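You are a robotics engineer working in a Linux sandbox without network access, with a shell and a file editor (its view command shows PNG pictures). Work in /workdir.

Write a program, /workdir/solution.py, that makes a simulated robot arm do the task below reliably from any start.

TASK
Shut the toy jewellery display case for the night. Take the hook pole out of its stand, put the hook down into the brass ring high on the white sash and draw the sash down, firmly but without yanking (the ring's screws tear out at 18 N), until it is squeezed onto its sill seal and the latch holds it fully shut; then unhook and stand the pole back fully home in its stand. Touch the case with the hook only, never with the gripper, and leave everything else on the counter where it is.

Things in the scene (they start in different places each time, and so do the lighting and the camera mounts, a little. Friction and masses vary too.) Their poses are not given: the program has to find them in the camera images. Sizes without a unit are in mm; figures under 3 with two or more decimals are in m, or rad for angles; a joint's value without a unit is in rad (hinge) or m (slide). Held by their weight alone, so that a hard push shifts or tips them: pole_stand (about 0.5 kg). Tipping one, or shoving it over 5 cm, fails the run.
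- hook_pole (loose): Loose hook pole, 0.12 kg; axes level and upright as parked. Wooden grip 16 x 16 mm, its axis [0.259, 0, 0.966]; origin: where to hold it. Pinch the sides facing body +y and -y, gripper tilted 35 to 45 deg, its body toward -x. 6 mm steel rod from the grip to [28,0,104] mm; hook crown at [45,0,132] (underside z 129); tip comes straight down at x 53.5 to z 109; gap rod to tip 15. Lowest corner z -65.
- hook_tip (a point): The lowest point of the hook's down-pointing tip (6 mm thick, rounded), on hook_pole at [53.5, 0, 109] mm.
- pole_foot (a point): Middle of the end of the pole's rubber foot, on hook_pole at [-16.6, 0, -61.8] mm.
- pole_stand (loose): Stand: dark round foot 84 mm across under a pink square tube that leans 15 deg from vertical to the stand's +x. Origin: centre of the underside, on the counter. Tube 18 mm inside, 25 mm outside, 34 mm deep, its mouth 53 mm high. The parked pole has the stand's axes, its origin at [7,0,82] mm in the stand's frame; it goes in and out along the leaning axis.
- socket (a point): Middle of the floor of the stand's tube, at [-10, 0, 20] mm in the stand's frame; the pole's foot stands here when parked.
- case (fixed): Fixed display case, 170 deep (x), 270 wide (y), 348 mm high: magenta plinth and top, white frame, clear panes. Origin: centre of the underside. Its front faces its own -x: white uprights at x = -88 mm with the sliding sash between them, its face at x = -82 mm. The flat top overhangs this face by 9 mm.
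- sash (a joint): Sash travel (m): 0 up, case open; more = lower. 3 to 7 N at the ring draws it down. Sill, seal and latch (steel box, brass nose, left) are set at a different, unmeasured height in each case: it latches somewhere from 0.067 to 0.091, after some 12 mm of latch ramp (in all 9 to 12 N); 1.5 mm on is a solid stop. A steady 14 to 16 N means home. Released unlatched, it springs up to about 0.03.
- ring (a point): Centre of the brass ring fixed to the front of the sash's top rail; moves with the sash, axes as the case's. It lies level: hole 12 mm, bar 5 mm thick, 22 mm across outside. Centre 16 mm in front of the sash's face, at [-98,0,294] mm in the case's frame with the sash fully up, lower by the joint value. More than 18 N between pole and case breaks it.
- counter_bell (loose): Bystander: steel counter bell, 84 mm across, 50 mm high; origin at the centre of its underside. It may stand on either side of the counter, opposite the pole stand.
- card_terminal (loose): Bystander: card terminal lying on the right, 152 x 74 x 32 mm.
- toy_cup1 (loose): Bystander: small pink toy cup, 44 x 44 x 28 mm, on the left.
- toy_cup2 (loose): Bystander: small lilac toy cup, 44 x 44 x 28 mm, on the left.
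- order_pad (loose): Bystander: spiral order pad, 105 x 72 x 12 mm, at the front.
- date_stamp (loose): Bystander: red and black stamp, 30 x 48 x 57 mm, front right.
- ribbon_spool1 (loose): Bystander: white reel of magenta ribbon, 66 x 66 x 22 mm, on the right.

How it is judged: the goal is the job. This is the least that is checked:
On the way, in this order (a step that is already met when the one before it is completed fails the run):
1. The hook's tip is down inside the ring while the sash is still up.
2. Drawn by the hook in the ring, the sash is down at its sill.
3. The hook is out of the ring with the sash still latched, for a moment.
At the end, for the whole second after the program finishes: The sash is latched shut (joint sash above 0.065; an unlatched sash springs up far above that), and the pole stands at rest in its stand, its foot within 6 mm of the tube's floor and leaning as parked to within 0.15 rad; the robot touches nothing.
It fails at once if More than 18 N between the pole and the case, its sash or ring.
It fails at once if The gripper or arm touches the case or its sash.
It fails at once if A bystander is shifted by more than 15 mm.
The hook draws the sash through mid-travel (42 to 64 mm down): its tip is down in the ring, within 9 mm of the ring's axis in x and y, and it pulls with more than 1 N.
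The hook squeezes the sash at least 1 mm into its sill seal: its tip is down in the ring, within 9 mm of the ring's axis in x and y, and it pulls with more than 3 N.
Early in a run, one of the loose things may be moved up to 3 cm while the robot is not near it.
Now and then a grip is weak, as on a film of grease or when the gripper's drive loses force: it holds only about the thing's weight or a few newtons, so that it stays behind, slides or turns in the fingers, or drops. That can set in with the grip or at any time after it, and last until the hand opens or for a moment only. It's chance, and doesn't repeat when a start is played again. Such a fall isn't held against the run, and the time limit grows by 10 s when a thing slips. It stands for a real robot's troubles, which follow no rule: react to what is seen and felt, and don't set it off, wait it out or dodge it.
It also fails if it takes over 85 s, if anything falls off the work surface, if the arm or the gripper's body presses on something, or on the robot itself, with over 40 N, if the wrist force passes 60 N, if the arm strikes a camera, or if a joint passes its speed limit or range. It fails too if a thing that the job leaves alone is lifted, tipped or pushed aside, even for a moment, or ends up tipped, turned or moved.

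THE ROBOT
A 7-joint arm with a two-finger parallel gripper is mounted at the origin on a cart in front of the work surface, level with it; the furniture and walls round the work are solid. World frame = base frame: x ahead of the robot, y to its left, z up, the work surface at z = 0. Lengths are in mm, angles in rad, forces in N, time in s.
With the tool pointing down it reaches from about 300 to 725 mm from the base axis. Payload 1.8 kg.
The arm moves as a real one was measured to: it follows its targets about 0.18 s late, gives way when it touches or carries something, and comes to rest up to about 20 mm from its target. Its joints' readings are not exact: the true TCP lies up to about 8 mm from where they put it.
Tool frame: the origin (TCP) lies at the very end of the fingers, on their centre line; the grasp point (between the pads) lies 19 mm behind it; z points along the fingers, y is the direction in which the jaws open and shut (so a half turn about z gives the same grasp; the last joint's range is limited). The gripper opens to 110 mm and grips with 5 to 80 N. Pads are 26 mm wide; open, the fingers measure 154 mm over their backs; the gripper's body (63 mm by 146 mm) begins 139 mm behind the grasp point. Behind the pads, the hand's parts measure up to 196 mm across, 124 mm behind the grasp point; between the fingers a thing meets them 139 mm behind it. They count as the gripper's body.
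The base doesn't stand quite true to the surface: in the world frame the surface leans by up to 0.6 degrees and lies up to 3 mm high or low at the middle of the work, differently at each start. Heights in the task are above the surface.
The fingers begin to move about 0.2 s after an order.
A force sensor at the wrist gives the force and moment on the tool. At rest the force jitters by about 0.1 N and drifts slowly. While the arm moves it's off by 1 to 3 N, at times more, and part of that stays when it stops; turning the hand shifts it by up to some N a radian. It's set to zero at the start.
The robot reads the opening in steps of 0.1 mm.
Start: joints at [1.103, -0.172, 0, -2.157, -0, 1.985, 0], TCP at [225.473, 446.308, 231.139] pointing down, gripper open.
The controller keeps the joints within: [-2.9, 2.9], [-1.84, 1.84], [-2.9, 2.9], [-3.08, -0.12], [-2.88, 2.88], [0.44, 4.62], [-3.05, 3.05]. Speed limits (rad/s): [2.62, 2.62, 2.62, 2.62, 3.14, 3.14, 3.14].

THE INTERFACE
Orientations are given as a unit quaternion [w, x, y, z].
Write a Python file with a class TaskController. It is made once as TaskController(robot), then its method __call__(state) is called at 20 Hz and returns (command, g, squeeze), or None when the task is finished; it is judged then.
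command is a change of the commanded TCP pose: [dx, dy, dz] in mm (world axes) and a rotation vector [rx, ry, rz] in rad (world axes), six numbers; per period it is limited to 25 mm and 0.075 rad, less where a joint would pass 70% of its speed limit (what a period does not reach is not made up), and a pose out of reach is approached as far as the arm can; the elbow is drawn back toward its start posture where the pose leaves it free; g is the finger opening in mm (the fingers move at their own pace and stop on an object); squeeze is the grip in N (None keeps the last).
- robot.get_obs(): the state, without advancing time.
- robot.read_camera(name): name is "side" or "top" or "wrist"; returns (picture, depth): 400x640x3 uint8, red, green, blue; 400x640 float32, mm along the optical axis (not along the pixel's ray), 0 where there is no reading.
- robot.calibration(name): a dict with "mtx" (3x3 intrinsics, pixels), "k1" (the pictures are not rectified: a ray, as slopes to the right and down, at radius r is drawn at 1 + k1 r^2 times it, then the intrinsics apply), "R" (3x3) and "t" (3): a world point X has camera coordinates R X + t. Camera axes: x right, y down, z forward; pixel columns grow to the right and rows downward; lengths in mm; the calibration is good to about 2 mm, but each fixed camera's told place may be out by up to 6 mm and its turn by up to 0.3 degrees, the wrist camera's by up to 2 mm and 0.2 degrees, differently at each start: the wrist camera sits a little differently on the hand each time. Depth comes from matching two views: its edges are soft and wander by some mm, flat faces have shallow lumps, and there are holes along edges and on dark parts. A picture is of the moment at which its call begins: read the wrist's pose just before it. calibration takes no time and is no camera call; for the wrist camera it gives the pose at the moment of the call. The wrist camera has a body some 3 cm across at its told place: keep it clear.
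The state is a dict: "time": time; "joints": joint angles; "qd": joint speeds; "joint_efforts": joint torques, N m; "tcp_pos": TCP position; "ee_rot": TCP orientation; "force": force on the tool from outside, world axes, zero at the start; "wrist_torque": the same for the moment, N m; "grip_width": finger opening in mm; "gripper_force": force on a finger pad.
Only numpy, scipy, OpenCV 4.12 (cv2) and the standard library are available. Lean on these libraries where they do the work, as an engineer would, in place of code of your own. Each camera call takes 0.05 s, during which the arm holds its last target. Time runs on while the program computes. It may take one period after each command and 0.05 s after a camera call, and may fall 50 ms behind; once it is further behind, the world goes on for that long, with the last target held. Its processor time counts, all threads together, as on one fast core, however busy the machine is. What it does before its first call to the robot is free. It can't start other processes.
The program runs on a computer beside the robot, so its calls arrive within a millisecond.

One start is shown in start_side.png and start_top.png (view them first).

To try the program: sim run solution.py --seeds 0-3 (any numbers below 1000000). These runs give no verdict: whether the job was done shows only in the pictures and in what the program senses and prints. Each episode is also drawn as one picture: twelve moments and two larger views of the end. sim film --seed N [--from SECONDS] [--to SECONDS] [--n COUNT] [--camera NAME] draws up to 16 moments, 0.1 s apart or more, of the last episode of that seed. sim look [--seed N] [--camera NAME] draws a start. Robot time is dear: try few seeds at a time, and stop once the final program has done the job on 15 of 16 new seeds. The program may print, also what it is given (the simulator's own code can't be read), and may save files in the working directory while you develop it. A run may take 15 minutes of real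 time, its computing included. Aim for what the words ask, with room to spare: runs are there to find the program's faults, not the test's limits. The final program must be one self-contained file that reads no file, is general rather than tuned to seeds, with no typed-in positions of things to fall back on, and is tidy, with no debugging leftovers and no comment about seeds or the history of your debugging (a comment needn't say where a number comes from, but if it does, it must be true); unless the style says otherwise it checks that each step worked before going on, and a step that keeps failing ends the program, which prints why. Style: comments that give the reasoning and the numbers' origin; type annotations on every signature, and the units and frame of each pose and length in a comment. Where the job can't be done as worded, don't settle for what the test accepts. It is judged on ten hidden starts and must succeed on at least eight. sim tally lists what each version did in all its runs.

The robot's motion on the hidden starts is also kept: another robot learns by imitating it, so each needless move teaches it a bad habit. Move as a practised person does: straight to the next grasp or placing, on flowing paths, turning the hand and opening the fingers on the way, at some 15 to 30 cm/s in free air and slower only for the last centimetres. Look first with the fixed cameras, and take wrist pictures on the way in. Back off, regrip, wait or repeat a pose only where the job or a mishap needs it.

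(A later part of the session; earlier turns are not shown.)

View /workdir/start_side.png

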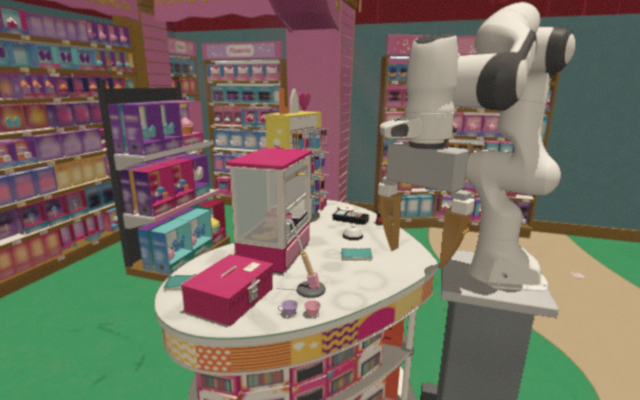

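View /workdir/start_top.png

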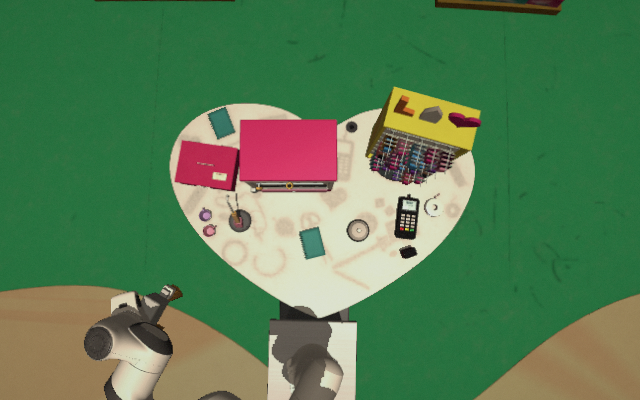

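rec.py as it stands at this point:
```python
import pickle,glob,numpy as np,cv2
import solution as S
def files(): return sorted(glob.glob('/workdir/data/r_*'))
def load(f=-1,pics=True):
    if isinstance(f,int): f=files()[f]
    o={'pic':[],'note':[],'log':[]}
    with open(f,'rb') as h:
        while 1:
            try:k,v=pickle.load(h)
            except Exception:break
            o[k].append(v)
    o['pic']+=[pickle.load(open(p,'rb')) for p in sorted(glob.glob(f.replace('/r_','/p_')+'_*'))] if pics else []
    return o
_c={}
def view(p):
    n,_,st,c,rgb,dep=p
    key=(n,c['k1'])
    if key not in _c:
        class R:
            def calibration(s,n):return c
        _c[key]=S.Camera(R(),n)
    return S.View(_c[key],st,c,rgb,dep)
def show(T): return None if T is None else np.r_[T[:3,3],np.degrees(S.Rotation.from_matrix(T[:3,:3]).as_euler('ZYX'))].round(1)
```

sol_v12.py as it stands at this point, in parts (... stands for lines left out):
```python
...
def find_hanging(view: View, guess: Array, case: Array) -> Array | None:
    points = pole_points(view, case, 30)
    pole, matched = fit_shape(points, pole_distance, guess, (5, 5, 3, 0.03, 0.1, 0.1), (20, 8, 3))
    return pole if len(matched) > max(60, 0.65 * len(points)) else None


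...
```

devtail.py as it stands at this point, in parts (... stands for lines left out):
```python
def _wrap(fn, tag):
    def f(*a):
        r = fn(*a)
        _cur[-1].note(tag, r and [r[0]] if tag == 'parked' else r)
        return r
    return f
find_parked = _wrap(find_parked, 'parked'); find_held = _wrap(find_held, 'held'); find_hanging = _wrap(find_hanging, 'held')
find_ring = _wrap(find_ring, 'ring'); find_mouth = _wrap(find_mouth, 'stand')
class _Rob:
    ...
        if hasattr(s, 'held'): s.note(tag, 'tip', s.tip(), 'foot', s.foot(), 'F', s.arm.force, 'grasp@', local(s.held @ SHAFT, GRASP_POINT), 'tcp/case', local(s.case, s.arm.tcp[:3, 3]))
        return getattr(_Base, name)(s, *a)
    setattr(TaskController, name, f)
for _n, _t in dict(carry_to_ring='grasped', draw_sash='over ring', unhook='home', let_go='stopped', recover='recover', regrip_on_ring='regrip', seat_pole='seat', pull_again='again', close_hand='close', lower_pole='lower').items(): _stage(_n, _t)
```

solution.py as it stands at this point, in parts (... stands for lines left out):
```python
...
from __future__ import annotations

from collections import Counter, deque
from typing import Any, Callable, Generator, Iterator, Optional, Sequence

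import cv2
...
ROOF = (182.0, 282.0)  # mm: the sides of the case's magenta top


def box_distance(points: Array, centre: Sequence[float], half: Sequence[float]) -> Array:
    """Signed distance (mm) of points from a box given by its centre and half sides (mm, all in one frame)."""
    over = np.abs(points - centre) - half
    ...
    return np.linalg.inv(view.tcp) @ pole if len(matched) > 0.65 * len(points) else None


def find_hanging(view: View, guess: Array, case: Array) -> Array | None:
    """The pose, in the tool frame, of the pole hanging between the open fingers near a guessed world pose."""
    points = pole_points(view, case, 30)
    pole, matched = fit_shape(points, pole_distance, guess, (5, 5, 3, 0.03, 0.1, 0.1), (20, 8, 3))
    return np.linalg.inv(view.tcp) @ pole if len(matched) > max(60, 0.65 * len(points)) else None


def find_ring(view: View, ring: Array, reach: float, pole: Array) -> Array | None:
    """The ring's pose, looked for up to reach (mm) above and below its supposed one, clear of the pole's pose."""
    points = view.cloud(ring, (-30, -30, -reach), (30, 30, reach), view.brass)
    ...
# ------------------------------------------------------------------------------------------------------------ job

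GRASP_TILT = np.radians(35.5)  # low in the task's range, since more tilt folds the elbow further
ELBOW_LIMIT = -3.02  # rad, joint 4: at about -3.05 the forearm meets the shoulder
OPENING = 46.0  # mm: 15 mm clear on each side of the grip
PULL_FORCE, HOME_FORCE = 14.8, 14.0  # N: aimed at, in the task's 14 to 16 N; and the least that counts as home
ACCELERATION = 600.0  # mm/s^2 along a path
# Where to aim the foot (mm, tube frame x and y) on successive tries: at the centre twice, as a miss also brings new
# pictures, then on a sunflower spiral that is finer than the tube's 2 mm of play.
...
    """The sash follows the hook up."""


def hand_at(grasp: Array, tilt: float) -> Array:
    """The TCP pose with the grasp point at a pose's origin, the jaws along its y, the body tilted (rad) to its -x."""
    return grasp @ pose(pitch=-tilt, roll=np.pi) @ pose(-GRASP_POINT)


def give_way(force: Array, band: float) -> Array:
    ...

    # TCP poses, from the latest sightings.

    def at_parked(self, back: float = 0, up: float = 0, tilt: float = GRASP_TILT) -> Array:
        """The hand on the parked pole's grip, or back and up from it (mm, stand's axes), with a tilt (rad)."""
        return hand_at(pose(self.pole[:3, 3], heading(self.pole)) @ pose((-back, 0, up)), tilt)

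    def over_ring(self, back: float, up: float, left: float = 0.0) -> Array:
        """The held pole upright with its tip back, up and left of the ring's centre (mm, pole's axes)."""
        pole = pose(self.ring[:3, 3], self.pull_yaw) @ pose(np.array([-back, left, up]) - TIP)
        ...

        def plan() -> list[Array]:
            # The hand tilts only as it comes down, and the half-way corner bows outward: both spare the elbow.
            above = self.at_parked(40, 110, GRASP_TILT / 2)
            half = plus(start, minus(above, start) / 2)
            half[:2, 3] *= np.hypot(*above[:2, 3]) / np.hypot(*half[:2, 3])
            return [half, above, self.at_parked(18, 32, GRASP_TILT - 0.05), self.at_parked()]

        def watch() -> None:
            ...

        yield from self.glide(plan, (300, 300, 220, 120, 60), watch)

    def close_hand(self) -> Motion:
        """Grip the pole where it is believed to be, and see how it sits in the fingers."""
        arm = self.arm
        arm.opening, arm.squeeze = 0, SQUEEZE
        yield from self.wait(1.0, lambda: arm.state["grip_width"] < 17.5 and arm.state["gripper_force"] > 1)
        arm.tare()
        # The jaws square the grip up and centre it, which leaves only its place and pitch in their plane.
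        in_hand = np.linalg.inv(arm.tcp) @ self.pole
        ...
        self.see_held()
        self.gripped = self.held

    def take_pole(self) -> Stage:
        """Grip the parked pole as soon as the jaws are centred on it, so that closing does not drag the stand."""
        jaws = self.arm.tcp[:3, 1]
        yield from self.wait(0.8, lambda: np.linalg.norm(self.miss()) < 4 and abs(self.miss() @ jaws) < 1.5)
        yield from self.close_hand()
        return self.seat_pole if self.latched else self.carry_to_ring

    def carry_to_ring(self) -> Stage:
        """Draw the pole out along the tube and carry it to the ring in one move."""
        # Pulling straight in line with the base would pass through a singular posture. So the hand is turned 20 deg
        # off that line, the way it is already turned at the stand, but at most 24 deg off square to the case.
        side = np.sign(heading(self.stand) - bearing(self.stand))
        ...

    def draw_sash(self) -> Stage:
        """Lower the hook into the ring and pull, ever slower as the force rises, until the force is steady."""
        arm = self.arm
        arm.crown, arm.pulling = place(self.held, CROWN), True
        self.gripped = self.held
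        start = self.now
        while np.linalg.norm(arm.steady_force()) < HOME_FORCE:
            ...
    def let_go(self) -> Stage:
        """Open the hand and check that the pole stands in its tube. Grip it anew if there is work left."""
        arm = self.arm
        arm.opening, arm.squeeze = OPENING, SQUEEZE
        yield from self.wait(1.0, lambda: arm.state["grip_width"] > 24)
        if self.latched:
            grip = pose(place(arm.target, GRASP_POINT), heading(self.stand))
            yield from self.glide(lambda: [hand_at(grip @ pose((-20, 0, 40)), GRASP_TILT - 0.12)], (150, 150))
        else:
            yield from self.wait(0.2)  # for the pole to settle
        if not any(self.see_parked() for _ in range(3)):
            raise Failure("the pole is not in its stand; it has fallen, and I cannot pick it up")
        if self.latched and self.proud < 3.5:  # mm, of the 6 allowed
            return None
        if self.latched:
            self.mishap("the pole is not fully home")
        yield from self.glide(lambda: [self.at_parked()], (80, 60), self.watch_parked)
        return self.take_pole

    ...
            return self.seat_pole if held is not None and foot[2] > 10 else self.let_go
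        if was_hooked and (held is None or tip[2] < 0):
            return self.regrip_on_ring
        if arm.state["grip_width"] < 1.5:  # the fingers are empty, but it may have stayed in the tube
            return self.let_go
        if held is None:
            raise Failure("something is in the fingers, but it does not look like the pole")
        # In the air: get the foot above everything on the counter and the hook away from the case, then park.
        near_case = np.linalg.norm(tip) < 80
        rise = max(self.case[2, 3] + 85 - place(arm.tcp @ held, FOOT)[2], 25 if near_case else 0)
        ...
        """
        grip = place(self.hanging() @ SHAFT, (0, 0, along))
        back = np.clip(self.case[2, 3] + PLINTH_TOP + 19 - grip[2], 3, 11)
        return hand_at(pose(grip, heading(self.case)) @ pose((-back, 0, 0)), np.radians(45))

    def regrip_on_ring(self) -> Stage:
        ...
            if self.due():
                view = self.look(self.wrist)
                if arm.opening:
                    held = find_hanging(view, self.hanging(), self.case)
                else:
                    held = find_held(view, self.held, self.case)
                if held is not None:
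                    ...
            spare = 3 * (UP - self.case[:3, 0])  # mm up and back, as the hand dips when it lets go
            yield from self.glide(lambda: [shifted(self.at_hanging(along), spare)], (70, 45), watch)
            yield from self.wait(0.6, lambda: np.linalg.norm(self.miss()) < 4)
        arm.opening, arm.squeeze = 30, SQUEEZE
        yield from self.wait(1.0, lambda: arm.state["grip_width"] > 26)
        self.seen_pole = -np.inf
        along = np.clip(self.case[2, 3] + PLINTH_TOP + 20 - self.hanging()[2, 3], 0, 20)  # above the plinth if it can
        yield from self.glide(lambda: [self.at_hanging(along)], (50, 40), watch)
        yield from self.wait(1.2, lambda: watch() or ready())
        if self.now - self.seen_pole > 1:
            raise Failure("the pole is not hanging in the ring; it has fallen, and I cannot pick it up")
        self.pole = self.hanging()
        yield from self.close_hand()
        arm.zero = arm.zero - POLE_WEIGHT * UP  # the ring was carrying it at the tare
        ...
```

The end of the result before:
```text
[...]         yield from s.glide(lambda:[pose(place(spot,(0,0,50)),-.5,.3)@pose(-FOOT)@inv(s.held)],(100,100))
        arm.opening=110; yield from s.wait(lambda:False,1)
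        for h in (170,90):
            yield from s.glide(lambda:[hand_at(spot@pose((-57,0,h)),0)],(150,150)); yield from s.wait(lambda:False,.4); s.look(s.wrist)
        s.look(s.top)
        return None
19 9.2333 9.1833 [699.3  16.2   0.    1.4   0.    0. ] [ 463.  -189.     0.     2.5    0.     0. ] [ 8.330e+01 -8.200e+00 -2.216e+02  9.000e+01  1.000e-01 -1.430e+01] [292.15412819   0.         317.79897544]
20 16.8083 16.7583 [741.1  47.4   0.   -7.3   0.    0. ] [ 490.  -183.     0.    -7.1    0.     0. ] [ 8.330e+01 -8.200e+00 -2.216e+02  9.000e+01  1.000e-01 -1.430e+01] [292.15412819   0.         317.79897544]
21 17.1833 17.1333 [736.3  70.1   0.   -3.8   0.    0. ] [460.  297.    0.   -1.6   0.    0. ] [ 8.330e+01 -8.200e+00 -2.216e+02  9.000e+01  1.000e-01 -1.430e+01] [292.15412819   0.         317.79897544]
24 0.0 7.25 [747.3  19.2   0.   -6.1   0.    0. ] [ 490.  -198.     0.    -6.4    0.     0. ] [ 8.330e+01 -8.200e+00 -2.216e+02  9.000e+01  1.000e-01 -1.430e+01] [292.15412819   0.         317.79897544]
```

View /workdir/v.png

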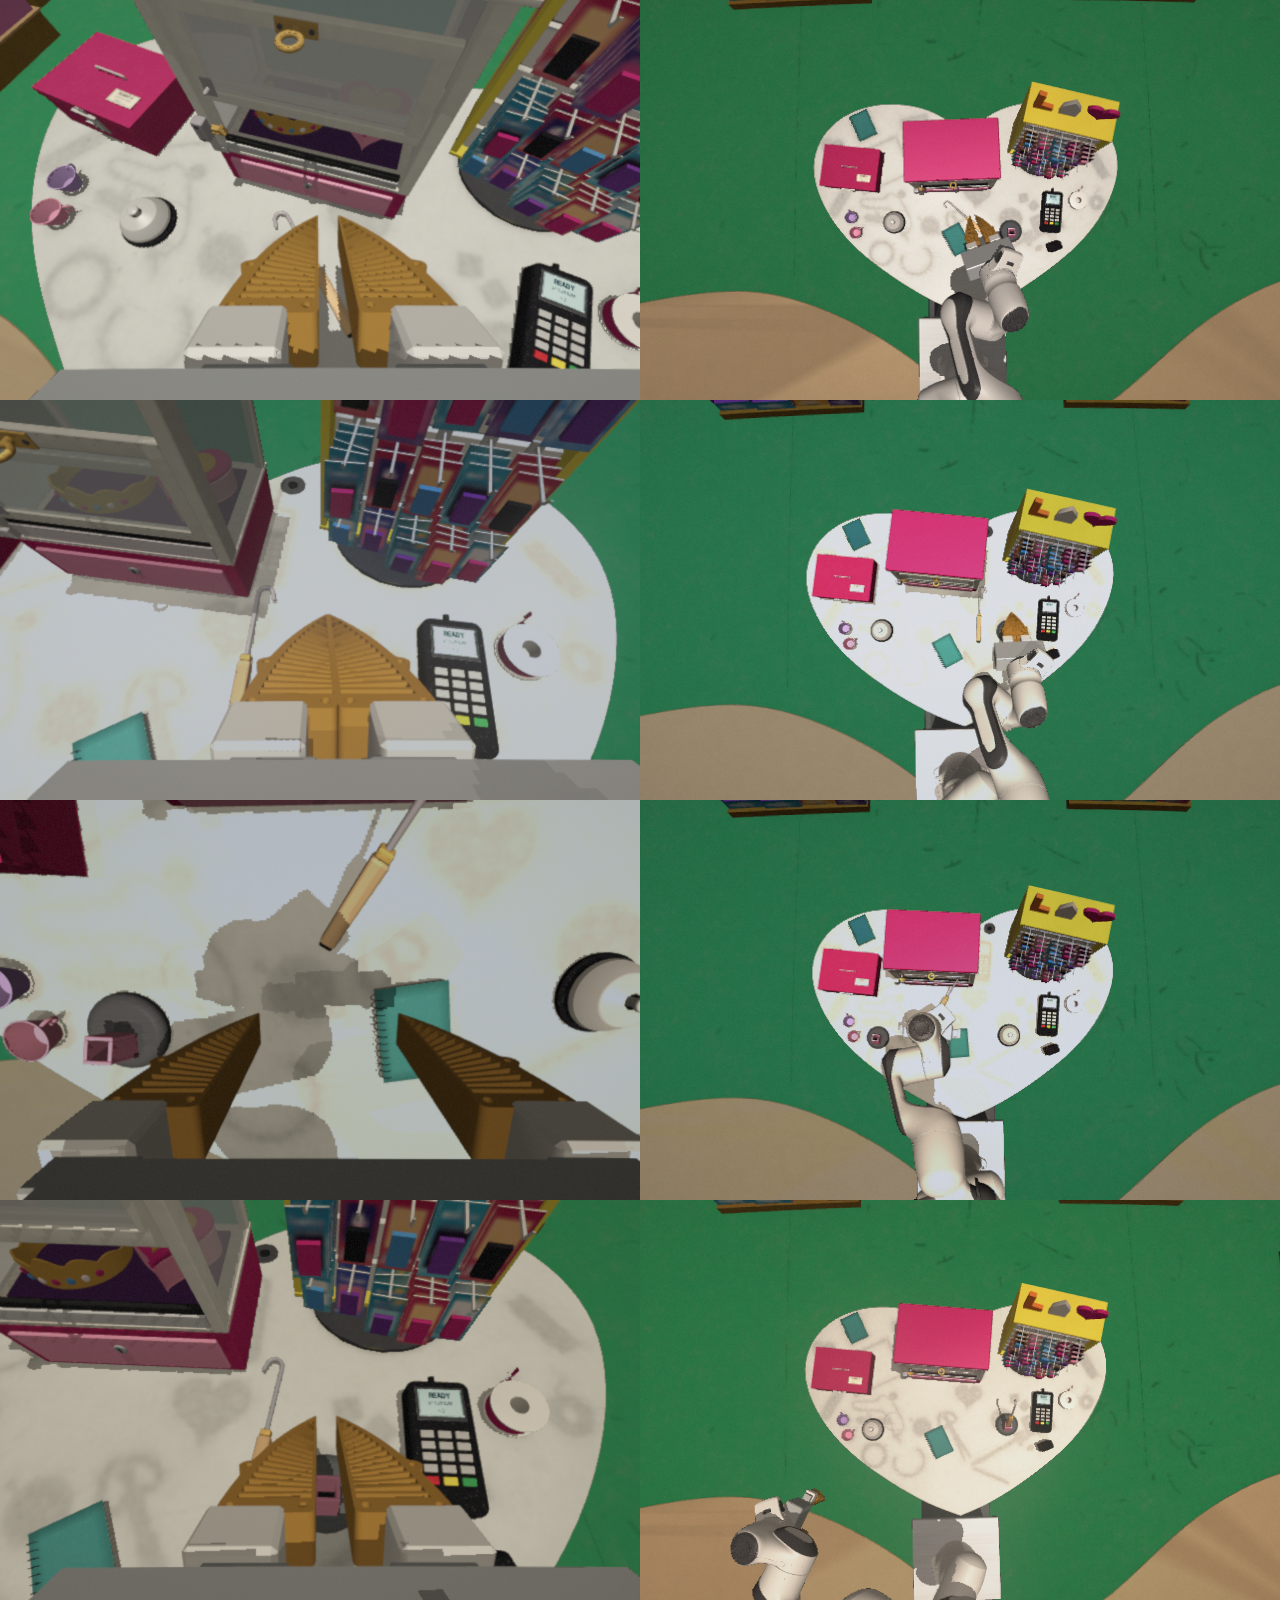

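```bash
cd /workdir && cp solution.py sol_v13.py && python - <<'EOF'
s=open('solution.py').read()
def rep(a,b):
    global s
    assert s.count(a)==1,a
    s=s.replace(a,b)
rep('''def find_ring(view''','''def find_fallen(view: View, case: Array) -> tuple[Array, int] | None:
    """A pole that lies before the case or leans on it, found by its wooden grip.

    Returns a pose at the pole's origin with x along the shaft to the hook and y level, and the side of that on which
    the hook lies: 1 for +y, -1 for -y, 0 if unclear.
    """
    wood = view.cloud(case, (-450, -400, 7), (CASE_FRONT - 5, 400, 100), view.brass)
    if len(wood) < 60:
        return None
    wood = wood[np.linalg.norm(wood - np.median(wood, axis=0), axis=1) < 65]
    if len(wood) < 60:
        return None
    axis, centre = cv2.fitLine(wood.astype(np.float32), cv2.DIST_HUBER, 0, 0.01, 0.01).reshape(2, 3).astype(float)
    points = view.cloud(pose(centre), (-170, -170, -centre[2] - 10), (170, 170, 110))
    counter = np.percentile(points[np.linalg.norm((points - centre)[:, :2], axis=1) < 70, 2], 30)
    points = points[(points[:, 2] > counter + 4) & (np.linalg.norm(np.cross(points - centre, axis), axis=1) < 40)]

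    def along(direction: Array, origin: Array) -> Array:
        return pose(origin, np.arctan2(direction[1], direction[0]), -np.arcsin(direction[2]))

    # The hook may be at either end and on either side. The wood's visible top is centred some 10 mm before the origin.
    fits = []
    for direction, side in product((axis, -axis), (1, -1)):
        guess = slide_to_fit(points, along(direction, centre) @ pose((10, 0, -6)) @ on_its_side(side), 24)
        pole, matched = fit_shape(points, pole_distance, guess, (5, 5, 5, 0.05, 0.05, 0.02), (8, 3))
        fits.append((len(matched), (matched[:, 0] > CROWN[0]).sum(), side, pole))
    count, on_hook, side, pole = max(fits, key=lambda fit: fit[:2])
    if count < 0.6 * len(wood) or abs(axis[2]) > 0.7:
        return None
    return along((pole @ SHAFT)[:3, 2], pole[:3, 3]), side if on_hook >= 10 else 0


def find_ring(view''')
rep('''def box_distance(''','''def on_its_side(side: int) -> Array:
    """The pole's pose in a frame whose x runs along the shaft, with the hook to that frame's +y (1) or -y (-1)."""
    return pose(roll=side * np.pi / 2) @ pose(pitch=np.pi / 2 - LEAN)


def box_distance(''')
rep("from typing import","from itertools import product\nfrom typing import")
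open('solution.py','w').write(s)
EOF
cat > t17.py <<'EOF'
from rec import *
import time
np.set_printoptions(suppress=True,linewidth=200)
print(S.place(S.on_its_side(1),[S.TIP,S.FOOT]).round(1))
o=[]
for k,n in ((19,1),(20,1),(21,2),(24,1)):
    d=load(k);case=S.find_case(view(d['pic'][0]));case[2,3]=[w[1][0][2,3]-81.6 for t,w in d['note'] if w[0]=='parked' and w[1]][0]
    for p in [p for p in d['pic'] if p[0]=='wrist'][-n:]:
        v=view(p);t=time.time();r=S.find_fallen(v,case);print(k,r and (show(np.linalg.inv(case)@r[0]),r[1]),round(time.time()-t,3))
        im=v.picture[...,::-1].copy()
        if r: cv2.polylines(im,[v.pixels(S.place(r[0]@S.on_its_side(r[1] or 1),np.vstack([S.FOOT,S.WIRE]))).round().astype(np.int32)],False,(0,0,255))
        o.append(im)
o.append(o[0]*0);cv2.imwrite('v.png',np.vstack([np.hstack(o[i:i+2]) for i in (0,2,4)]))
# order pad extent in the case frame
for k in range(2,16):
    d=load(k);top=view(d['pic'][0]);case=S.find_case(top);xs,ys=np.arange(300,650,2.),np.arange(-150,200,2.)
    h,s,v=top.flat_colours(12,xs,ys);r,c=np.nonzero(cv2.morphologyEx(((h>78)&(h<100)&(s>90)).astype(np.uint8),cv2.MORPH_OPEN,np.ones((5,5))));P=S.local(case,np.c_[xs[r],ys[c],0*r])
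    print(k,show(case)[[0,1,3]],'pad x max %.0f at y %.0f'%tuple(P[P[:,0].argmax(),:2]),'stand',S.local(case,S.find_stand(top)[:3,3])[:2].round())
EOF
OMP_NUM_THREADS=1 python t17.py
```

View /workdir/v.png

```text
[[119.1  23.5  -0. ]
 [-64.   -0.    0. ]]
19 (array([-207.5,  -69.7,    5.5,   46.1,   -0.3,   -0. ]), 1) 0.131
20 (array([-191. , -159.1,    3.8,    6.1,   -0. ,    0. ]), -1) 0.132
21 (array([-154.2,  -25.7,   36.4,  -31.5,  -38.3,    0. ]), 0) 0.144
21 (array([-149.8,  -23.3,   39.3,  -32.5,  -37.8,    0. ]), 0) 0.157
24 (array([-160.2, -178.1,    2.1,  168.9,   -4.8,    0. ]), 0) 0.136
2 [721.6  92.8   7.7] pad x max -249 at y -12 stand [-283. -234.]
3 [715.1  25.9  -6.9] pad x max -217 at y -64 stand [-192. -215.]
4 [699.3  16.2   1.4] pad x max -207 at y 1 stand [-241. -199.]
5 [734.   22.4  -8.3] pad x max -243 at y -66 stand [-195. -209.]
6 [728.1  28.9  -2. ] pad x max -241 at y -33 stand [-242.  209.]
7 [736.3  70.1  -3.8] pad x max -243 at y -115 stand [-291.  208.]
8 [729.   78.5  -4.7] pad x max -236 at y -74 stand [-231. -257.]
9 [741.   46.6  -7.1] pad x max -255 at y -51 stand [-221. -259.]
10 [714.7  87.4   5. ] pad x max -232 at y -1 stand [-232.  200.]
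11 [748.8  28.6   4.5] pad x max -251 at y 31 stand [-260.  260.]
Traceback (most recent call last):
  File "/workdir/t17.py", line 18, in <module>
    print(k,show(case)[[0,1,3]],'pad x max %.0f at y %.0f'%tuple(P[P[:,0].argmax(),:2]),'stand',S.local(case,S.find_stand(top)[:3,3])[:2].round())
                                                                   ~~~~~~~~~~~~~^^
ValueError: attempt to get argmax of an empty sequence
```

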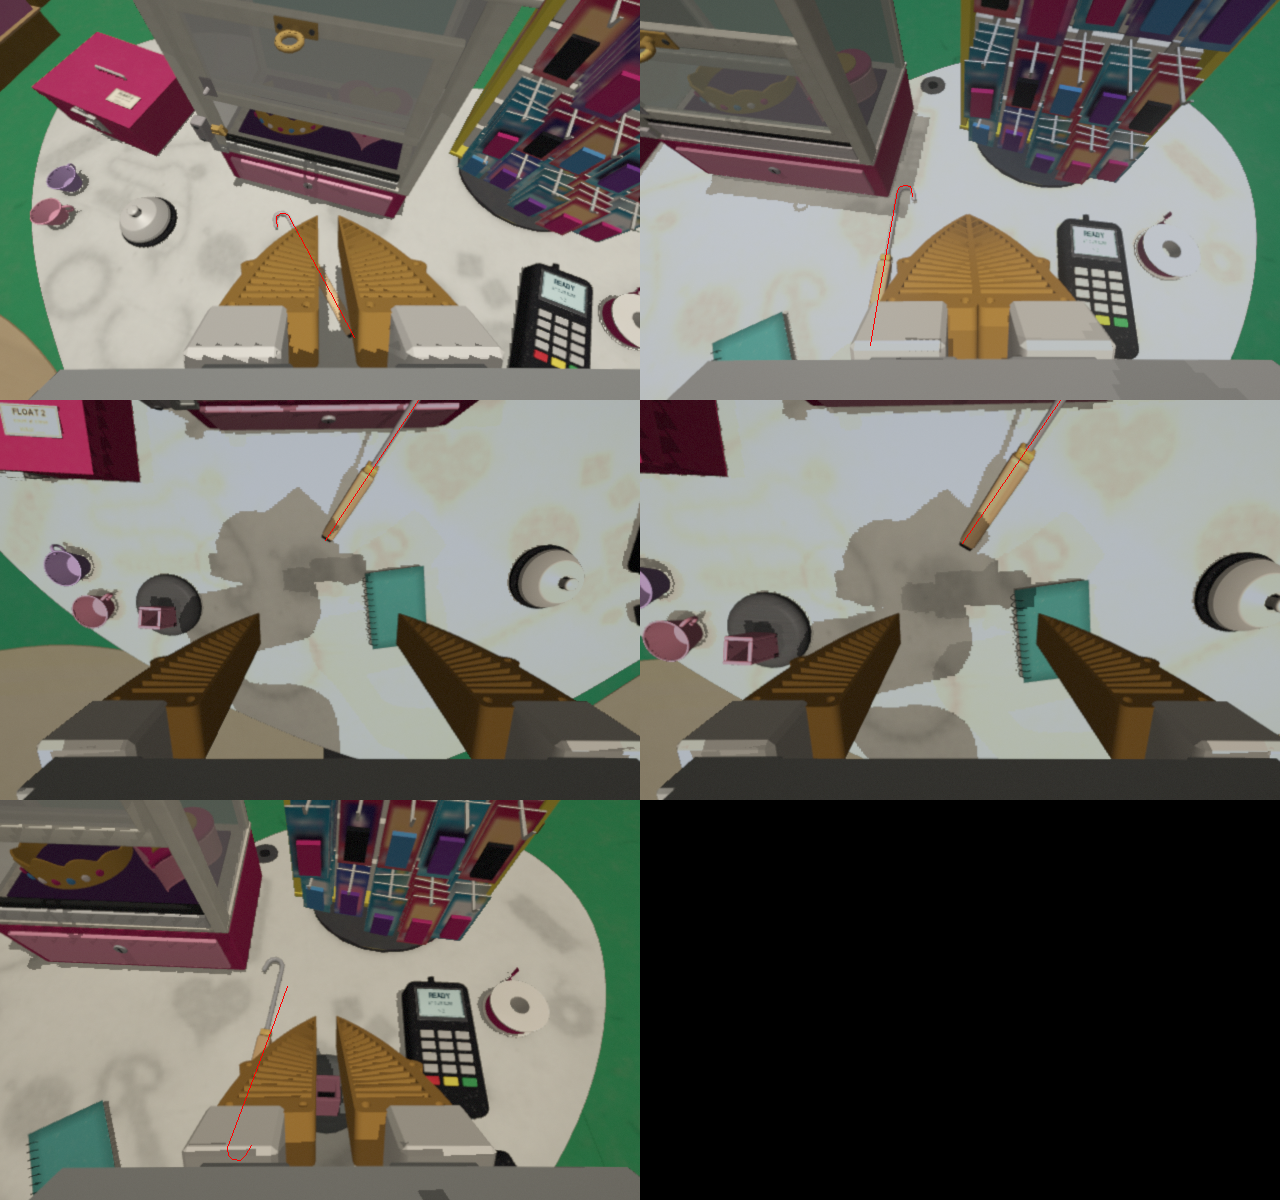

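```bash
cd /workdir && python - <<'EOF'
s=open('solution.py').read()
def rep(a,b):
    global s
    assert s.count(a)==1,a
    s=s.replace(a,b)
# perception
rep("""    count, on_hook, side, pole = max(fits, key=lambda fit: fit[:2])
    if count < 0.6 * len(wood) or abs(axis[2]) > 0.7:
        return None
""","""    count, on_hook, side, pole = max(fits, key=lambda fit: fit[:2])
    if count < 0.6 * len(wood) or np.ptp(wood @ axis) < 55 or abs(axis[2]) > 0.75:  # a stub shows no direction
        return None
""")
rep('''def find_hanging(view: View, guess: Array, case: Array) -> Array | None:
    """The pose, in the tool frame, of the pole hanging between the open fingers near a guessed world pose."""''',
'''def find_free(view: View, guess: Array, case: Array) -> Array | None:
    """The pose of the pole hanging or standing between the open fingers, near a guessed pose."""''')
rep("    return np.linalg.inv(view.tcp) @ pole if len(matched) > max(60, 0.65 * len(points)) else None","    return pole if len(matched) > max(60, 0.65 * len(points)) else None")
rep("""                    held = find_hanging(view, self.hanging(), self.case)
""","""                    pole = find_free(view, self.hanging(), self.case)
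                    held = None if pole is None else np.linalg.inv(view.tcp) @ pole
""")
# hand poses
rep('''def hand_at(grasp: Array, tilt: float) -> Array:
    """The TCP pose with the grasp point at a pose's origin, the jaws along its y, the body tilted (rad) to its -x."""
    return grasp @ pose(pitch=-tilt, roll=np.pi) @ pose(-GRASP_POINT)
''','''def hand_at(grasp: Array, tilt: float, back: float = 0.0, up: float = 0.0) -> Array:
    """The TCP pose with level jaws along a pose's y and the body tilted (rad) from upright toward its -x.

    The grasp point lies at the pose's origin, or level back and straight up from it (mm).
    """
    return pose(grasp[:3, 3], heading(grasp)) @ pose((-back, 0, up), pitch=-tilt, roll=np.pi) @ pose(-GRASP_POINT)
''')
rep('''    def at_parked(self, back: float = 0, up: float = 0, tilt: float = GRASP_TILT) -> Array:
        """The hand on the parked pole's grip, or back and up from it (mm, stand's axes), with a tilt (rad)."""
        return hand_at(pose(self.pole[:3, 3], heading(self.pole)) @ pose((-back, 0, up)), tilt)

''','')
rep("self.at_parked(40, 110, GRASP_TILT / 2)","hand_at(self.pole, GRASP_TILT / 2, 40, 110)")
rep("self.at_parked(18, 32, GRASP_TILT - 0.05), self.at_parked()]","hand_at(self.pole, GRASP_TILT - 0.05, 18, 32), hand_at(self.pole, GRASP_TILT)]")
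rep("lambda: [self.at_parked()]","lambda: [hand_at(self.pole, GRASP_TILT)]")
rep("hand_at(grip @ pose((-20, 0, 40)), GRASP_TILT - 0.12)","hand_at(grip, GRASP_TILT - 0.12, 20, 40)")
rep("hand_at(pose(grip, heading(self.case)) @ pose((-back, 0, 0)), np.radians(45))","hand_at(pose(grip, heading(self.case)), np.radians(45), back)")
# pull yaw
rep('''        """Draw the pole out along the tube and carry it to the ring in one move."""
        # Pulling straight in line with the base would pass through a singular posture. So the hand is turned 20 deg
        # off that line, the way it is already turned at the stand, but at most 24 deg off square to the case.
        side = np.sign(heading(self.stand) - bearing(self.stand))
        off_square = bearing(self.ring) + side * np.radians(20) - heading(self.case)
        self.pull_yaw = heading(self.case) + np.clip(off_square, -np.radians(24), np.radians(24))
''','''        """Draw the pole out along the tube and carry it to the ring in one move."""
''')
rep('''        """Grip the pole where it is believed to be, and see how it sits in the fingers."""
        arm = self.arm
        arm.opening, arm.squeeze = 0, SQUEEZE
        yield from self.wait(1.0, lambda: arm.state["grip_width"] < 17.5 and arm.state["gripper_force"] > 1)
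        arm.tare()
''','''        """Grip the pole where it is believed to be, and see how it sits in the fingers."""
        arm = self.arm
        yield from self.pinch(SQUEEZE)
        arm.tare()
''')
rep('''    def close_hand(self) -> Motion:''','''    def pinch(self, squeeze: float) -> Motion:
        """Shut the fingers on the 16 mm grip with a force (N)."""
        arm = self.arm
        arm.opening, arm.squeeze = 0, squeeze
        yield from self.wait(1.0, lambda: arm.state["grip_width"] < 17.5 and arm.state["gripper_force"] > 1)

    def open_hand(self, opening: float) -> Motion:
        """Open the fingers (mm), and go on as soon as they are clear of the grip."""
        self.arm.opening, self.arm.squeeze = opening, SQUEEZE
        yield from self.wait(1.0, lambda: self.arm.state["grip_width"] > 24)

    def close_hand(self) -> Motion:''')
rep("close_hand(self)","grip_pole(self)");s=s.replace("self.close_hand()","self.grip_pole()")
rep('''    def take_pole(self) -> Stage:
        """Grip the parked pole as soon as the jaws are centred on it, so that closing does not drag the stand."""
        jaws = self.arm.tcp[:3, 1]
        yield from self.wait(0.8, lambda: np.linalg.norm(self.miss()) < 4 and abs(self.miss() @ jaws) < 1.5)
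''','''    def line_up(self) -> Motion:
        """Let the jaws centre on the upright pole, so that closing does not drag it, and settle its yaw at the ring."""
        # Pulling straight in line with the base would pass through a singular posture. So the pole is turned 20 deg
        # off that line, the way it is already turned, but at most 24 deg off square to the case.
        side = np.sign(heading(self.pole) - bearing(self.pole))
        off_square = bearing(self.ring) + side * np.radians(20) - heading(self.case)
        self.pull_yaw = heading(self.case) + np.clip(off_square, -np.radians(24), np.radians(24))
        jaws = self.arm.tcp[:3, 1]
        yield from self.wait(0.8, lambda: np.linalg.norm(self.miss()) < 4 and abs(self.miss() @ jaws) < 1.5)

    def take_pole(self) -> Stage:
        """Grip the parked pole."""
        yield from self.line_up()
''')
rep('''        arm.opening, arm.squeeze = OPENING, SQUEEZE
        yield from self.wait(1.0, lambda: arm.state["grip_width"] > 24)
''','''        yield from self.open_hand(OPENING)
''')
rep('''        arm.opening, arm.squeeze = 30, SQUEEZE
        yield from self.wait(1.0, lambda: arm.state["grip_width"] > 26)
''','''        yield from self.open_hand(30)
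''')
rep('''        arm = self.arm
        yield from self.open_hand(OPENING)
        if self.latched:
            grip = pose(place(arm.target,''','''        yield from self.open_hand(OPENING)
        if self.latched:
            grip = pose(place(self.arm.target,''')
rep('''            raise Failure("the pole is not in its stand; it has fallen, and I cannot pick it up")''','''            return self.fetch_fallen''')
rep('''            raise Failure("the pole is not hanging in the ring; it has fallen, and I cannot pick it up")''','''            return self.fetch_fallen''')
rep('''        if arm.state["grip_width"] < 1.5:  # the fingers are empty, but it may have stayed in the tube
            return self.let_go
        if held is None:
            raise Failure("something is in the fingers, but it does not look like the pole")
''','''        if held is None or arm.state["grip_width"] < 1.5:  # gone from the fingers, but it may have stayed in the tube
            return self.let_go
        if self.over_socket(0, (0, 0))[2, 2] > -np.cos(TILT_LIMIT):  # turned too far for the arm to hold it upright
            return (yield from self.lay_down(held @ SHAFT @ pose(pitch=-np.pi / 2)))
''')
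rep('''ELBOW_LIMIT =''','''TILT_LIMIT = np.radians(52)  # of the hand at the stand; with more, the wrist and the elbow run out of range
ELBOW_LIMIT =''')
rep('''ACCELERATION =''','''# For a pole lying on the counter.
LYING_TILT = np.radians(15)  # of the hand: enough to keep the camera back from the case
LYING_LIFT = 17.5  # mm from the shaft's axis up to the grasp point, which keeps the pads' corners off the counter
CLEAR_STRIP = -188.0  # mm, case frame x: as near the case, and as far from the order pad, as the hand can work
ACCELERATION =''')
s+='''
    # After a fall. The pole comes to lie on one of the sides that have to be pinched, so it is taken by the other two,
    # stood on its flat foot and gripped properly from there.

    def come_down(self, lead: list[Array], goal: Array) -> Motion:
        """Go by the lead's corners to 15 mm above the goal (TCP poses), then down to it unless something is touched."""
        arm = self.arm

        def touched() -> bool:
            return arm.force[2] > 2.5

        yield from self.glide(lambda: lead + [shifted(goal, 15 * UP)], [150] * (len(lead) + 1) + [60])
        yield from self.wait(0.4)  # turning the hand has shifted the force reading
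        arm.tare()
        yield from self.glide(lambda: [goal], (25, 25), touched)
        yield from self.wait(0.4, touched)
        arm.halt()

    def fetch_fallen(self) -> Stage:
        """Look down on the counter for the pole and pinch its grip from above."""
        arm = self.arm
        self.mishap("the pole has fallen")
        arm.opening = 110  # out of the camera's way
        left = np.clip(local(self.case, arm.tcp[:3, 3])[1], -150, 150)  # mm, case frame y
        for y in (left, left - np.copysign(120, left)):  # a finger may hide it from the first place
            yield from self.glide(lambda: [hand_at(self.case @ pose((-250, y, 150)), LYING_TILT)], (200, 200))
            yield from self.wait(0.3)
            found = find_fallen(self.look(self.wrist), self.case)
            if found:
                break
        else:
            raise Failure("the wrist camera does not find the fallen pole")
        lying, _ = found
        hand = hand_at(lying, LYING_TILT, up=LYING_LIFT)
        # The camera, the body's corners and the fingers' backs (mm, tool frame).
        extremes = [(98, -8, -222), *product((-32, 32), (-73, 73), (-158,)), *product((-13, 13), (-25, 25), (0,))]
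        case_box = (0, 0, 0), (ROOF[0] / 2, ROOF[1] / 2, CASE_HEIGHT)
        if box_distance(local(self.case, place(hand, extremes)), *case_box).min() < 10:
            raise Failure("the pole has fallen too close to the case for the gripper")
        arm.opening = 36
        yield from self.come_down([shifted(hand, 70 * UP)], hand)
        yield from self.pinch(SQUEEZE / 2)
        return (yield from self.lay_down(np.linalg.inv(hand) @ lying))

    def lay_down(self, in_hand: Array) -> Stage:
        """Lay the pole along the case's front, where the hand has room to lean over its hook.

        in_hand is a pose in the tool frame at the pole's origin, with x along the shaft and y along the jaws.
        """
        arm = self.arm
        lying = arm.target @ in_hand
        way = np.copysign(1, lying[:3, 0] @ self.case[:3, 1])  # the shorter turn
        laid = self.case @ pose((CLEAR_STRIP, -38 * way, 8), way * np.pi / 2)  # centred on the case, axis 8 mm high
        hand = laid @ np.linalg.inv(in_hand)
        # Up above the bystanders and back from the case before the pole is swung round.
        back, rise = -pose(yaw=heading(lying))[:3, 0], max(laid[2, 3] + 80 - lying[2, 3], 25) * UP
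        clear = shifted(arm.target, rise + 50 * back)
        turned = shifted(hand, place(clear, in_hand[:3, 3]) - laid[:3, 3])
        lead = [shifted(arm.target, 0.4 * rise + 20 * back), clear, turned, shifted(hand, 70 * UP)]
        yield from self.come_down(lead, shifted(hand, -6 * UP))
        yield from self.open_hand(36)
        yield from self.wait(0.3)  # for the pole to settle
        found = find_fallen(self.look(self.wrist), self.case)
        if not found or not found[1] or np.linalg.norm(minus(found[0], laid) * [1, 1, 1, 100, 100, 100]) > 50:
            return self.fetch_fallen
        return (yield from self.stand_up(*found))

    def stand_up(self, lying: Array, side: int) -> Stage:
        """Stand the pole, lying as find_fallen tells it, on its foot; then walk the hand round to the proper sides."""
        arm = self.arm
        lean, tilt = np.radians(-40), np.radians(50)  # of the hand, before and after the pole's quarter turn
        hand = hand_at(lying, lean, up=LYING_LIFT)
        yield from self.come_down([], hand)
        yield from self.pinch(SQUEEZE / 2)
        in_hand = np.linalg.inv(hand) @ lying @ on_its_side(side)  # the pole's pose in the tool frame
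        # The two grips are a quarter turn apart, so each is 45 deg off square to the case.
        self.pole = pose(lying[:3, 3] - 8 * UP, heading(self.case) + side * np.pi / 4, -LEAN) @ pose(-FOOT)
        upright = self.pole @ np.linalg.inv(in_hand)
        lead = [shifted(hand, 50 * UP), hand_at(lying, np.radians(15), up=100), shifted(upright, 45 * UP)]
        yield from self.come_down(lead, shifted(upright, -8 * UP))
        self.pole = arm.tcp @ in_hand
        yield from self.open_hand(64)

        def watch() -> None:
            pole = find_free(self.look(self.wrist), self.pole, self.case) if self.due() else None
            if pole is not None:
                self.pole, self.seen_pole = pole, self.now

        # Half-way round the hand faces straight out from the base, where it must tilt less to spare the elbow.
        half = hand_at(pose(self.pole[:3, 3], heading(self.case)), np.radians(5), 10, 10)
        yield from self.glide(lambda: [half, hand_at(self.pole, tilt)], (150, 150, 100), watch)
        if self.now - self.seen_pole > 1:
            return self.fetch_fallen
        yield from self.line_up()
        yield from self.grip_pole()
        lifted = [shifted(arm.target, 30 * UP), hand_at(self.pole, GRASP_TILT, up=90)]
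        if self.latched:
            return (yield from self.park_pole(lifted, (80, 150, 200)))
        self.ring[2, 3] += self.travel(self.ring[2, 3]) - 20  # wherever the sash is now, this is near enough to find it
        return (yield from self.hook_ring(lambda: lifted + [self.over_ring(60, 42)], (80, 150, 200, 180)))
'''
open('solution.py','w').write(s)
d=open('devtail.py').read()
d=d.replace("find_hanging = _wrap(find_hanging, 'held')","find_free = _wrap(find_free, 'free'); find_fallen = _wrap(find_fallen, 'fallen')").replace("close_hand='close'","grip_pole='close', fetch_fallen='fetch', lay_down='lay', stand_up='stand up', come_down='down', open_hand='open'")
d=d.replace("        _cur[-1].note(tag, r and [r[0]] if tag == 'parked' else r)","""        if tag in ('free', 'fallen'):
            T = r[0] if tag == 'fallen' and r else r
            _cur[-1].note(tag, 'None' if T is None else np.r_[local(_cur[-1].case, T[:3, 3]), np.degrees(Rotation.from_matrix(T[:3, :3]).as_euler('ZYX'))], r[1] if tag == 'fallen' and r else '')
        else: _cur[-1].note(tag, r and [r[0]] if tag == 'parked' else r)""")
open('devtail.py','w').write(d)
EOF
awk 'length>120{print FILENAME": "FNR": "length}' solution.py
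cat > h2.py <<'EOF'
import numpy as np,kin,armsim,sys,plot
import solution as S
from solution import pose,place,local
from collections import deque,Counter
r=np.radians;inv=np.linalg.inv
class Rob:
    def __init__(s,a): s.a=a;s.g=0
    def get_obs(s):
        o=s.a.obs();o['gripper_force']=80;o['grip_width']=max(s.g,13);return o
class C(S.TaskController):
    def __init__(s,rob,case,st,lie,side,latched):
        s.robot=rob;s.arm=S.Arm(rob.get_obs());s.wrist=None;s.case=case;s.stand=case@pose((*st,0));s.ring=case@pose((-98,0,280));s.pole=s.stand@pose((10,0,82),pitch=S.SLOUCH)
        s.looked=s.seen_ring=s.seen_pole=-9;s.latched=latched;s.home=999;s.mishaps=Counter();s.ph=0;s.lie=case@pose((*lie[:2],8),r(lie[2]));s.n=0;s.job=s.go()
        def ff(v,c):
            s.n+=1
            if s.n==1:return s.lie,side
            return s.arm.tcp@inv(S.hand_at(np.eye(4),S.LYING_TILT,up=S.LYING_LIFT))@pose((0,0,6)),side
        S.find_fallen=ff;S.find_free=lambda v,g,c:S.shifted(g,(62-g[2,3])*S.UP);S.find_mouth=lambda v,st:None
    def say(s,t):pass
    def go(s):
        yield from s.reach_pole();s.ph=1
        yield from s.fetch_fallen()
    def look(s,c): s.robot.a.step();s.arm.sense(s.robot.get_obs());s.looked=s.seen_ring=s.seen_pole=s.now
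    def see_parked(s):s.look(0);return True
    see_held=see_parked
    def see_ring(s,*a):return True
    def lay_down(s,*a): s.ph=2;return S.TaskController.lay_down(s,*a)
    def stand_up(s,*a): s.ph=3;return S.TaskController.stand_up(s,*a)
    def open_hand(s,o):
        if o==64:s.ph=4
        return S.TaskController.open_hand(s,o)
    def grip_pole(s): s.ph=5;return S.TaskController.grip_pole(s)
S.ELBOW_LIMIT=-9
EX=[(98,-8,-222),*S.product((-32,32),(-73,73),(-158,-240)),(0,0,0)]
def episode(args,show=False):
    cs,st,lie,side,lat=args;case=pose((*cs[:2],0),r(cs[2]));a=armsim.Arm();rob=Rob(a);c=C(rob,case,st,lie,side,lat);L=[]
    while 1:
        o=c(rob.get_obs())
        if o is None:break
        rob.g=o[1];a.step(o[0]);T=S.tcp_pose(a.obs());F=kin.frames(a.q)
        bd=lambda P:S.box_distance(local(case,P),(0,0,0),(91,141,348)).min()
        L.append(np.r_[a.t,c.ph,bd(place(T,EX)),bd(np.array([F[5][:3,3],F[6][:3,3],place(T,(0,0,-290))])),np.linalg.norm(c.arm.error[:3]),a.q])
    L=np.array(L);ph=L[:,1]
    if show:plot.panels(L[:,0],[('ph',L[:,1]),('clr',L[:,2:4].clip(0,200)),('err',L[:,4]),('q',L[:,5:])])
    f=lambda col,fn:np.array([fn(L[ph==p,col]) for p in range(1,6)])
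    return '%s T %.0f q4 %s q5 %s q6 %.1f-%.1f q7 %.1f hand %s wrist %.0f err %s'%(args,np.ptp(L[ph>0,0]),f(8,min).round(2),f(9,lambda x:abs(x).max()).round(1),L[:,10].min(),L[:,10].max(),abs(L[:,11]).max(),f(2,min).round(),L[:,3].min(),f(4,max).round())
if __name__=='__main__':
    from multiprocessing import Pool
    np.set_printoptions(suppress=True,linewidth=200)
    A=[(cs,st,lie,side,lat) for cs,st in(((699,16,1),(-241,-199)),((745,80,5),(-232,210))) for lie in((-207,-70,46),(-215,120,-20)) for side,lat in((1,0),(-1,0),(1,1),(-1,1))]
    for x in Pool(4).map(episode,A,1):print(x)
EOF
OMP_NUM_THREADS=1 python h2.py
```

```text
((699, 16, 1), (-241, -199), (-207, -70, 46), 1, 0) T 30 q4 [-2.89 -2.57 -2.93 -2.86 -2.78] q5 [0.6 0.6 0.8 1.2 0.9] q6 2.0-3.4 q7 2.1 hand [66. 23. 20. 86. 46.] wrist 93 err [ 5.  6.  6. 11.  9.]
((699, 16, 1), (-241, -199), (-207, -70, 46), -1, 0) T 26 q4 [-2.89 -2.57 -2.61 -2.68 -2.5 ] q5 [0.6 0.6 1.5 1.5 2.4] q6 2.0-4.1 q7 2.6 hand [66. 23. 20. 88. 49.] wrist 93 err [5. 6. 6. 5. 9.]
((699, 16, 1), (-241, -199), (-207, -70, 46), 1, 1) T 33 q4 [-2.89 -2.57 -2.93 -2.86 -2.77] q5 [0.6 0.6 0.8 1.2 0.9] q6 2.0-3.4 q7 2.1 hand [66. 23. 20. 86. 80.] wrist 93 err [ 5.  6.  6. 11.  9.]
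((699, 16, 1), (-241, -199), (-207, -70, 46), -1, 1) T 30 q4 [-2.89 -2.57 -2.61 -2.68 -2.57] q5 [0.6 0.6 1.5 1.5 2.6] q6 2.0-4.1 q7 2.6 hand [66. 23. 20. 88. 86.] wrist 93 err [5. 6. 6. 5. 9.]
((699, 16, 1), (-241, -199), (-215, 120, -20), 1, 0) T 28 q4 [-2.89 -2.68 -2.6  -2.68 -2.46] q5 [0.6 0.6 1.5 2.2 2.3] q6 2.0-3.8 q7 2.6 hand [80. 23. 20. 84. 46.] wrist 93 err [ 5.  6.  6.  8. 11.]
((699, 16, 1), (-241, -199), (-215, 120, -20), -1, 0) T 31 q4 [-2.89 -2.68 -2.93 -2.86 -2.81] q5 [0.6 0.6 0.9 0.8 0.6] q6 2.0-3.4 q7 2.1 hand [80. 23. 20. 87. 49.] wrist 93 err [ 5.  6.  6. 16.  9.]
((699, 16, 1), (-241, -199), (-215, 120, -20), 1, 1) T 31 q4 [-2.89 -2.68 -2.6  -2.68 -2.59] q5 [0.6 0.6 1.5 2.2 2.3] q6 2.0-3.8 q7 2.6 hand [80. 23. 20. 84. 82.] wrist 93 err [ 5.  6.  6.  8. 10.]
((699, 16, 1), (-241, -199), (-215, 120, -20), -1, 1) T 35 q4 [-2.89 -2.68 -2.93 -2.86 -2.9 ] q5 [0.6 0.6 0.9 0.8 0.6] q6 2.0-3.4 q7 2.1 hand [80. 23. 20. 87. 81.] wrist 93 err [ 5.  6.  6. 16. 13.]
((745, 80, 5), (-232, 210), (-207, -70, 46), 1, 0) T 31 q4 [-2.6  -2.43 -2.79 -2.71 -2.63] q5 [1.6 0.5 0.8 0.8 0.8] q6 2.0-3.3 q7 2.0 hand [66. 23. 20. 86. 47.] wrist 93 err [ 4.  5.  6. 11. 10.]
((745, 80, 5), (-232, 210), (-207, -70, 46), -1, 0) T 27 q4 [-2.6  -2.43 -2.48 -2.67 -2.64] q5 [1.6 0.5 1.5 1.5 1. ] q6 2.0-3.3 q7 2.5 hand [66. 23. 20. 86. 47.] wrist 93 err [ 4.  5.  6. 10. 10.]
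((745, 80, 5), (-232, 210), (-207, -70, 46), 1, 1) T 35 q4 [-2.6  -2.43 -2.79 -2.71 -2.67] q5 [1.6 0.5 0.8 0.8 1.4] q6 2.0-3.3 q7 2.0 hand [66. 23. 20. 86. 81.] wrist 93 err [ 4.  5.  6. 11. 12.]
((745, 80, 5), (-232, 210), (-207, -70, 46), -1, 1) T 31 q4 [-2.6  -2.43 -2.48 -2.67 -2.62] q5 [1.6 0.5 1.5 1.5 1. ] q6 2.0-3.3 q7 2.5 hand [66. 23. 20. 86. 81.] wrist 93 err [ 4.  5.  6. 10. 10.]
((745, 80, 5), (-232, 210), (-215, 120, -20), 1, 0) T 27 q4 [-2.6  -2.52 -2.45 -2.66 -2.64] q5 [1.6 0.4 1.5 1.5 1.1] q6 2.0-3.4 q7 2.5 hand [81. 23. 20. 83. 45.] wrist 93 err [ 4.  6.  6. 14.  7.]
((745, 80, 5), (-232, 210), (-215, 120, -20), -1, 0) T 31 q4 [-2.6  -2.52 -2.8  -2.72 -2.63] q5 [1.6 0.4 0.8 0.7 0.7] q6 2.0-3.4 q7 2.1 hand [81. 23. 20. 86. 47.] wrist 93 err [ 4.  6.  6. 10. 10.]
((745, 80, 5), (-232, 210), (-215, 120, -20), 1, 1) T 30 q4 [-2.6  -2.52 -2.45 -2.66 -2.67] q5 [1.6 0.4 1.5 1.5 1.2] q6 2.0-3.4 q7 2.5 hand [81. 23. 20. 83. 84.] wrist 93 err [ 4.  6.  6. 14. 15.]
((745, 80, 5), (-232, 210), (-215, 120, -20), -1, 1) T 34 q4 [-2.6  -2.52 -2.8  -2.72 -2.59] q5 [1.6 0.4 0.8 0.7 0.8] q6 2.0-3.4 q7 2.1 hand [81. 23. 20. 86. 81.] wrist 93 err [ 4.  6.  6. 10.  9.]
```

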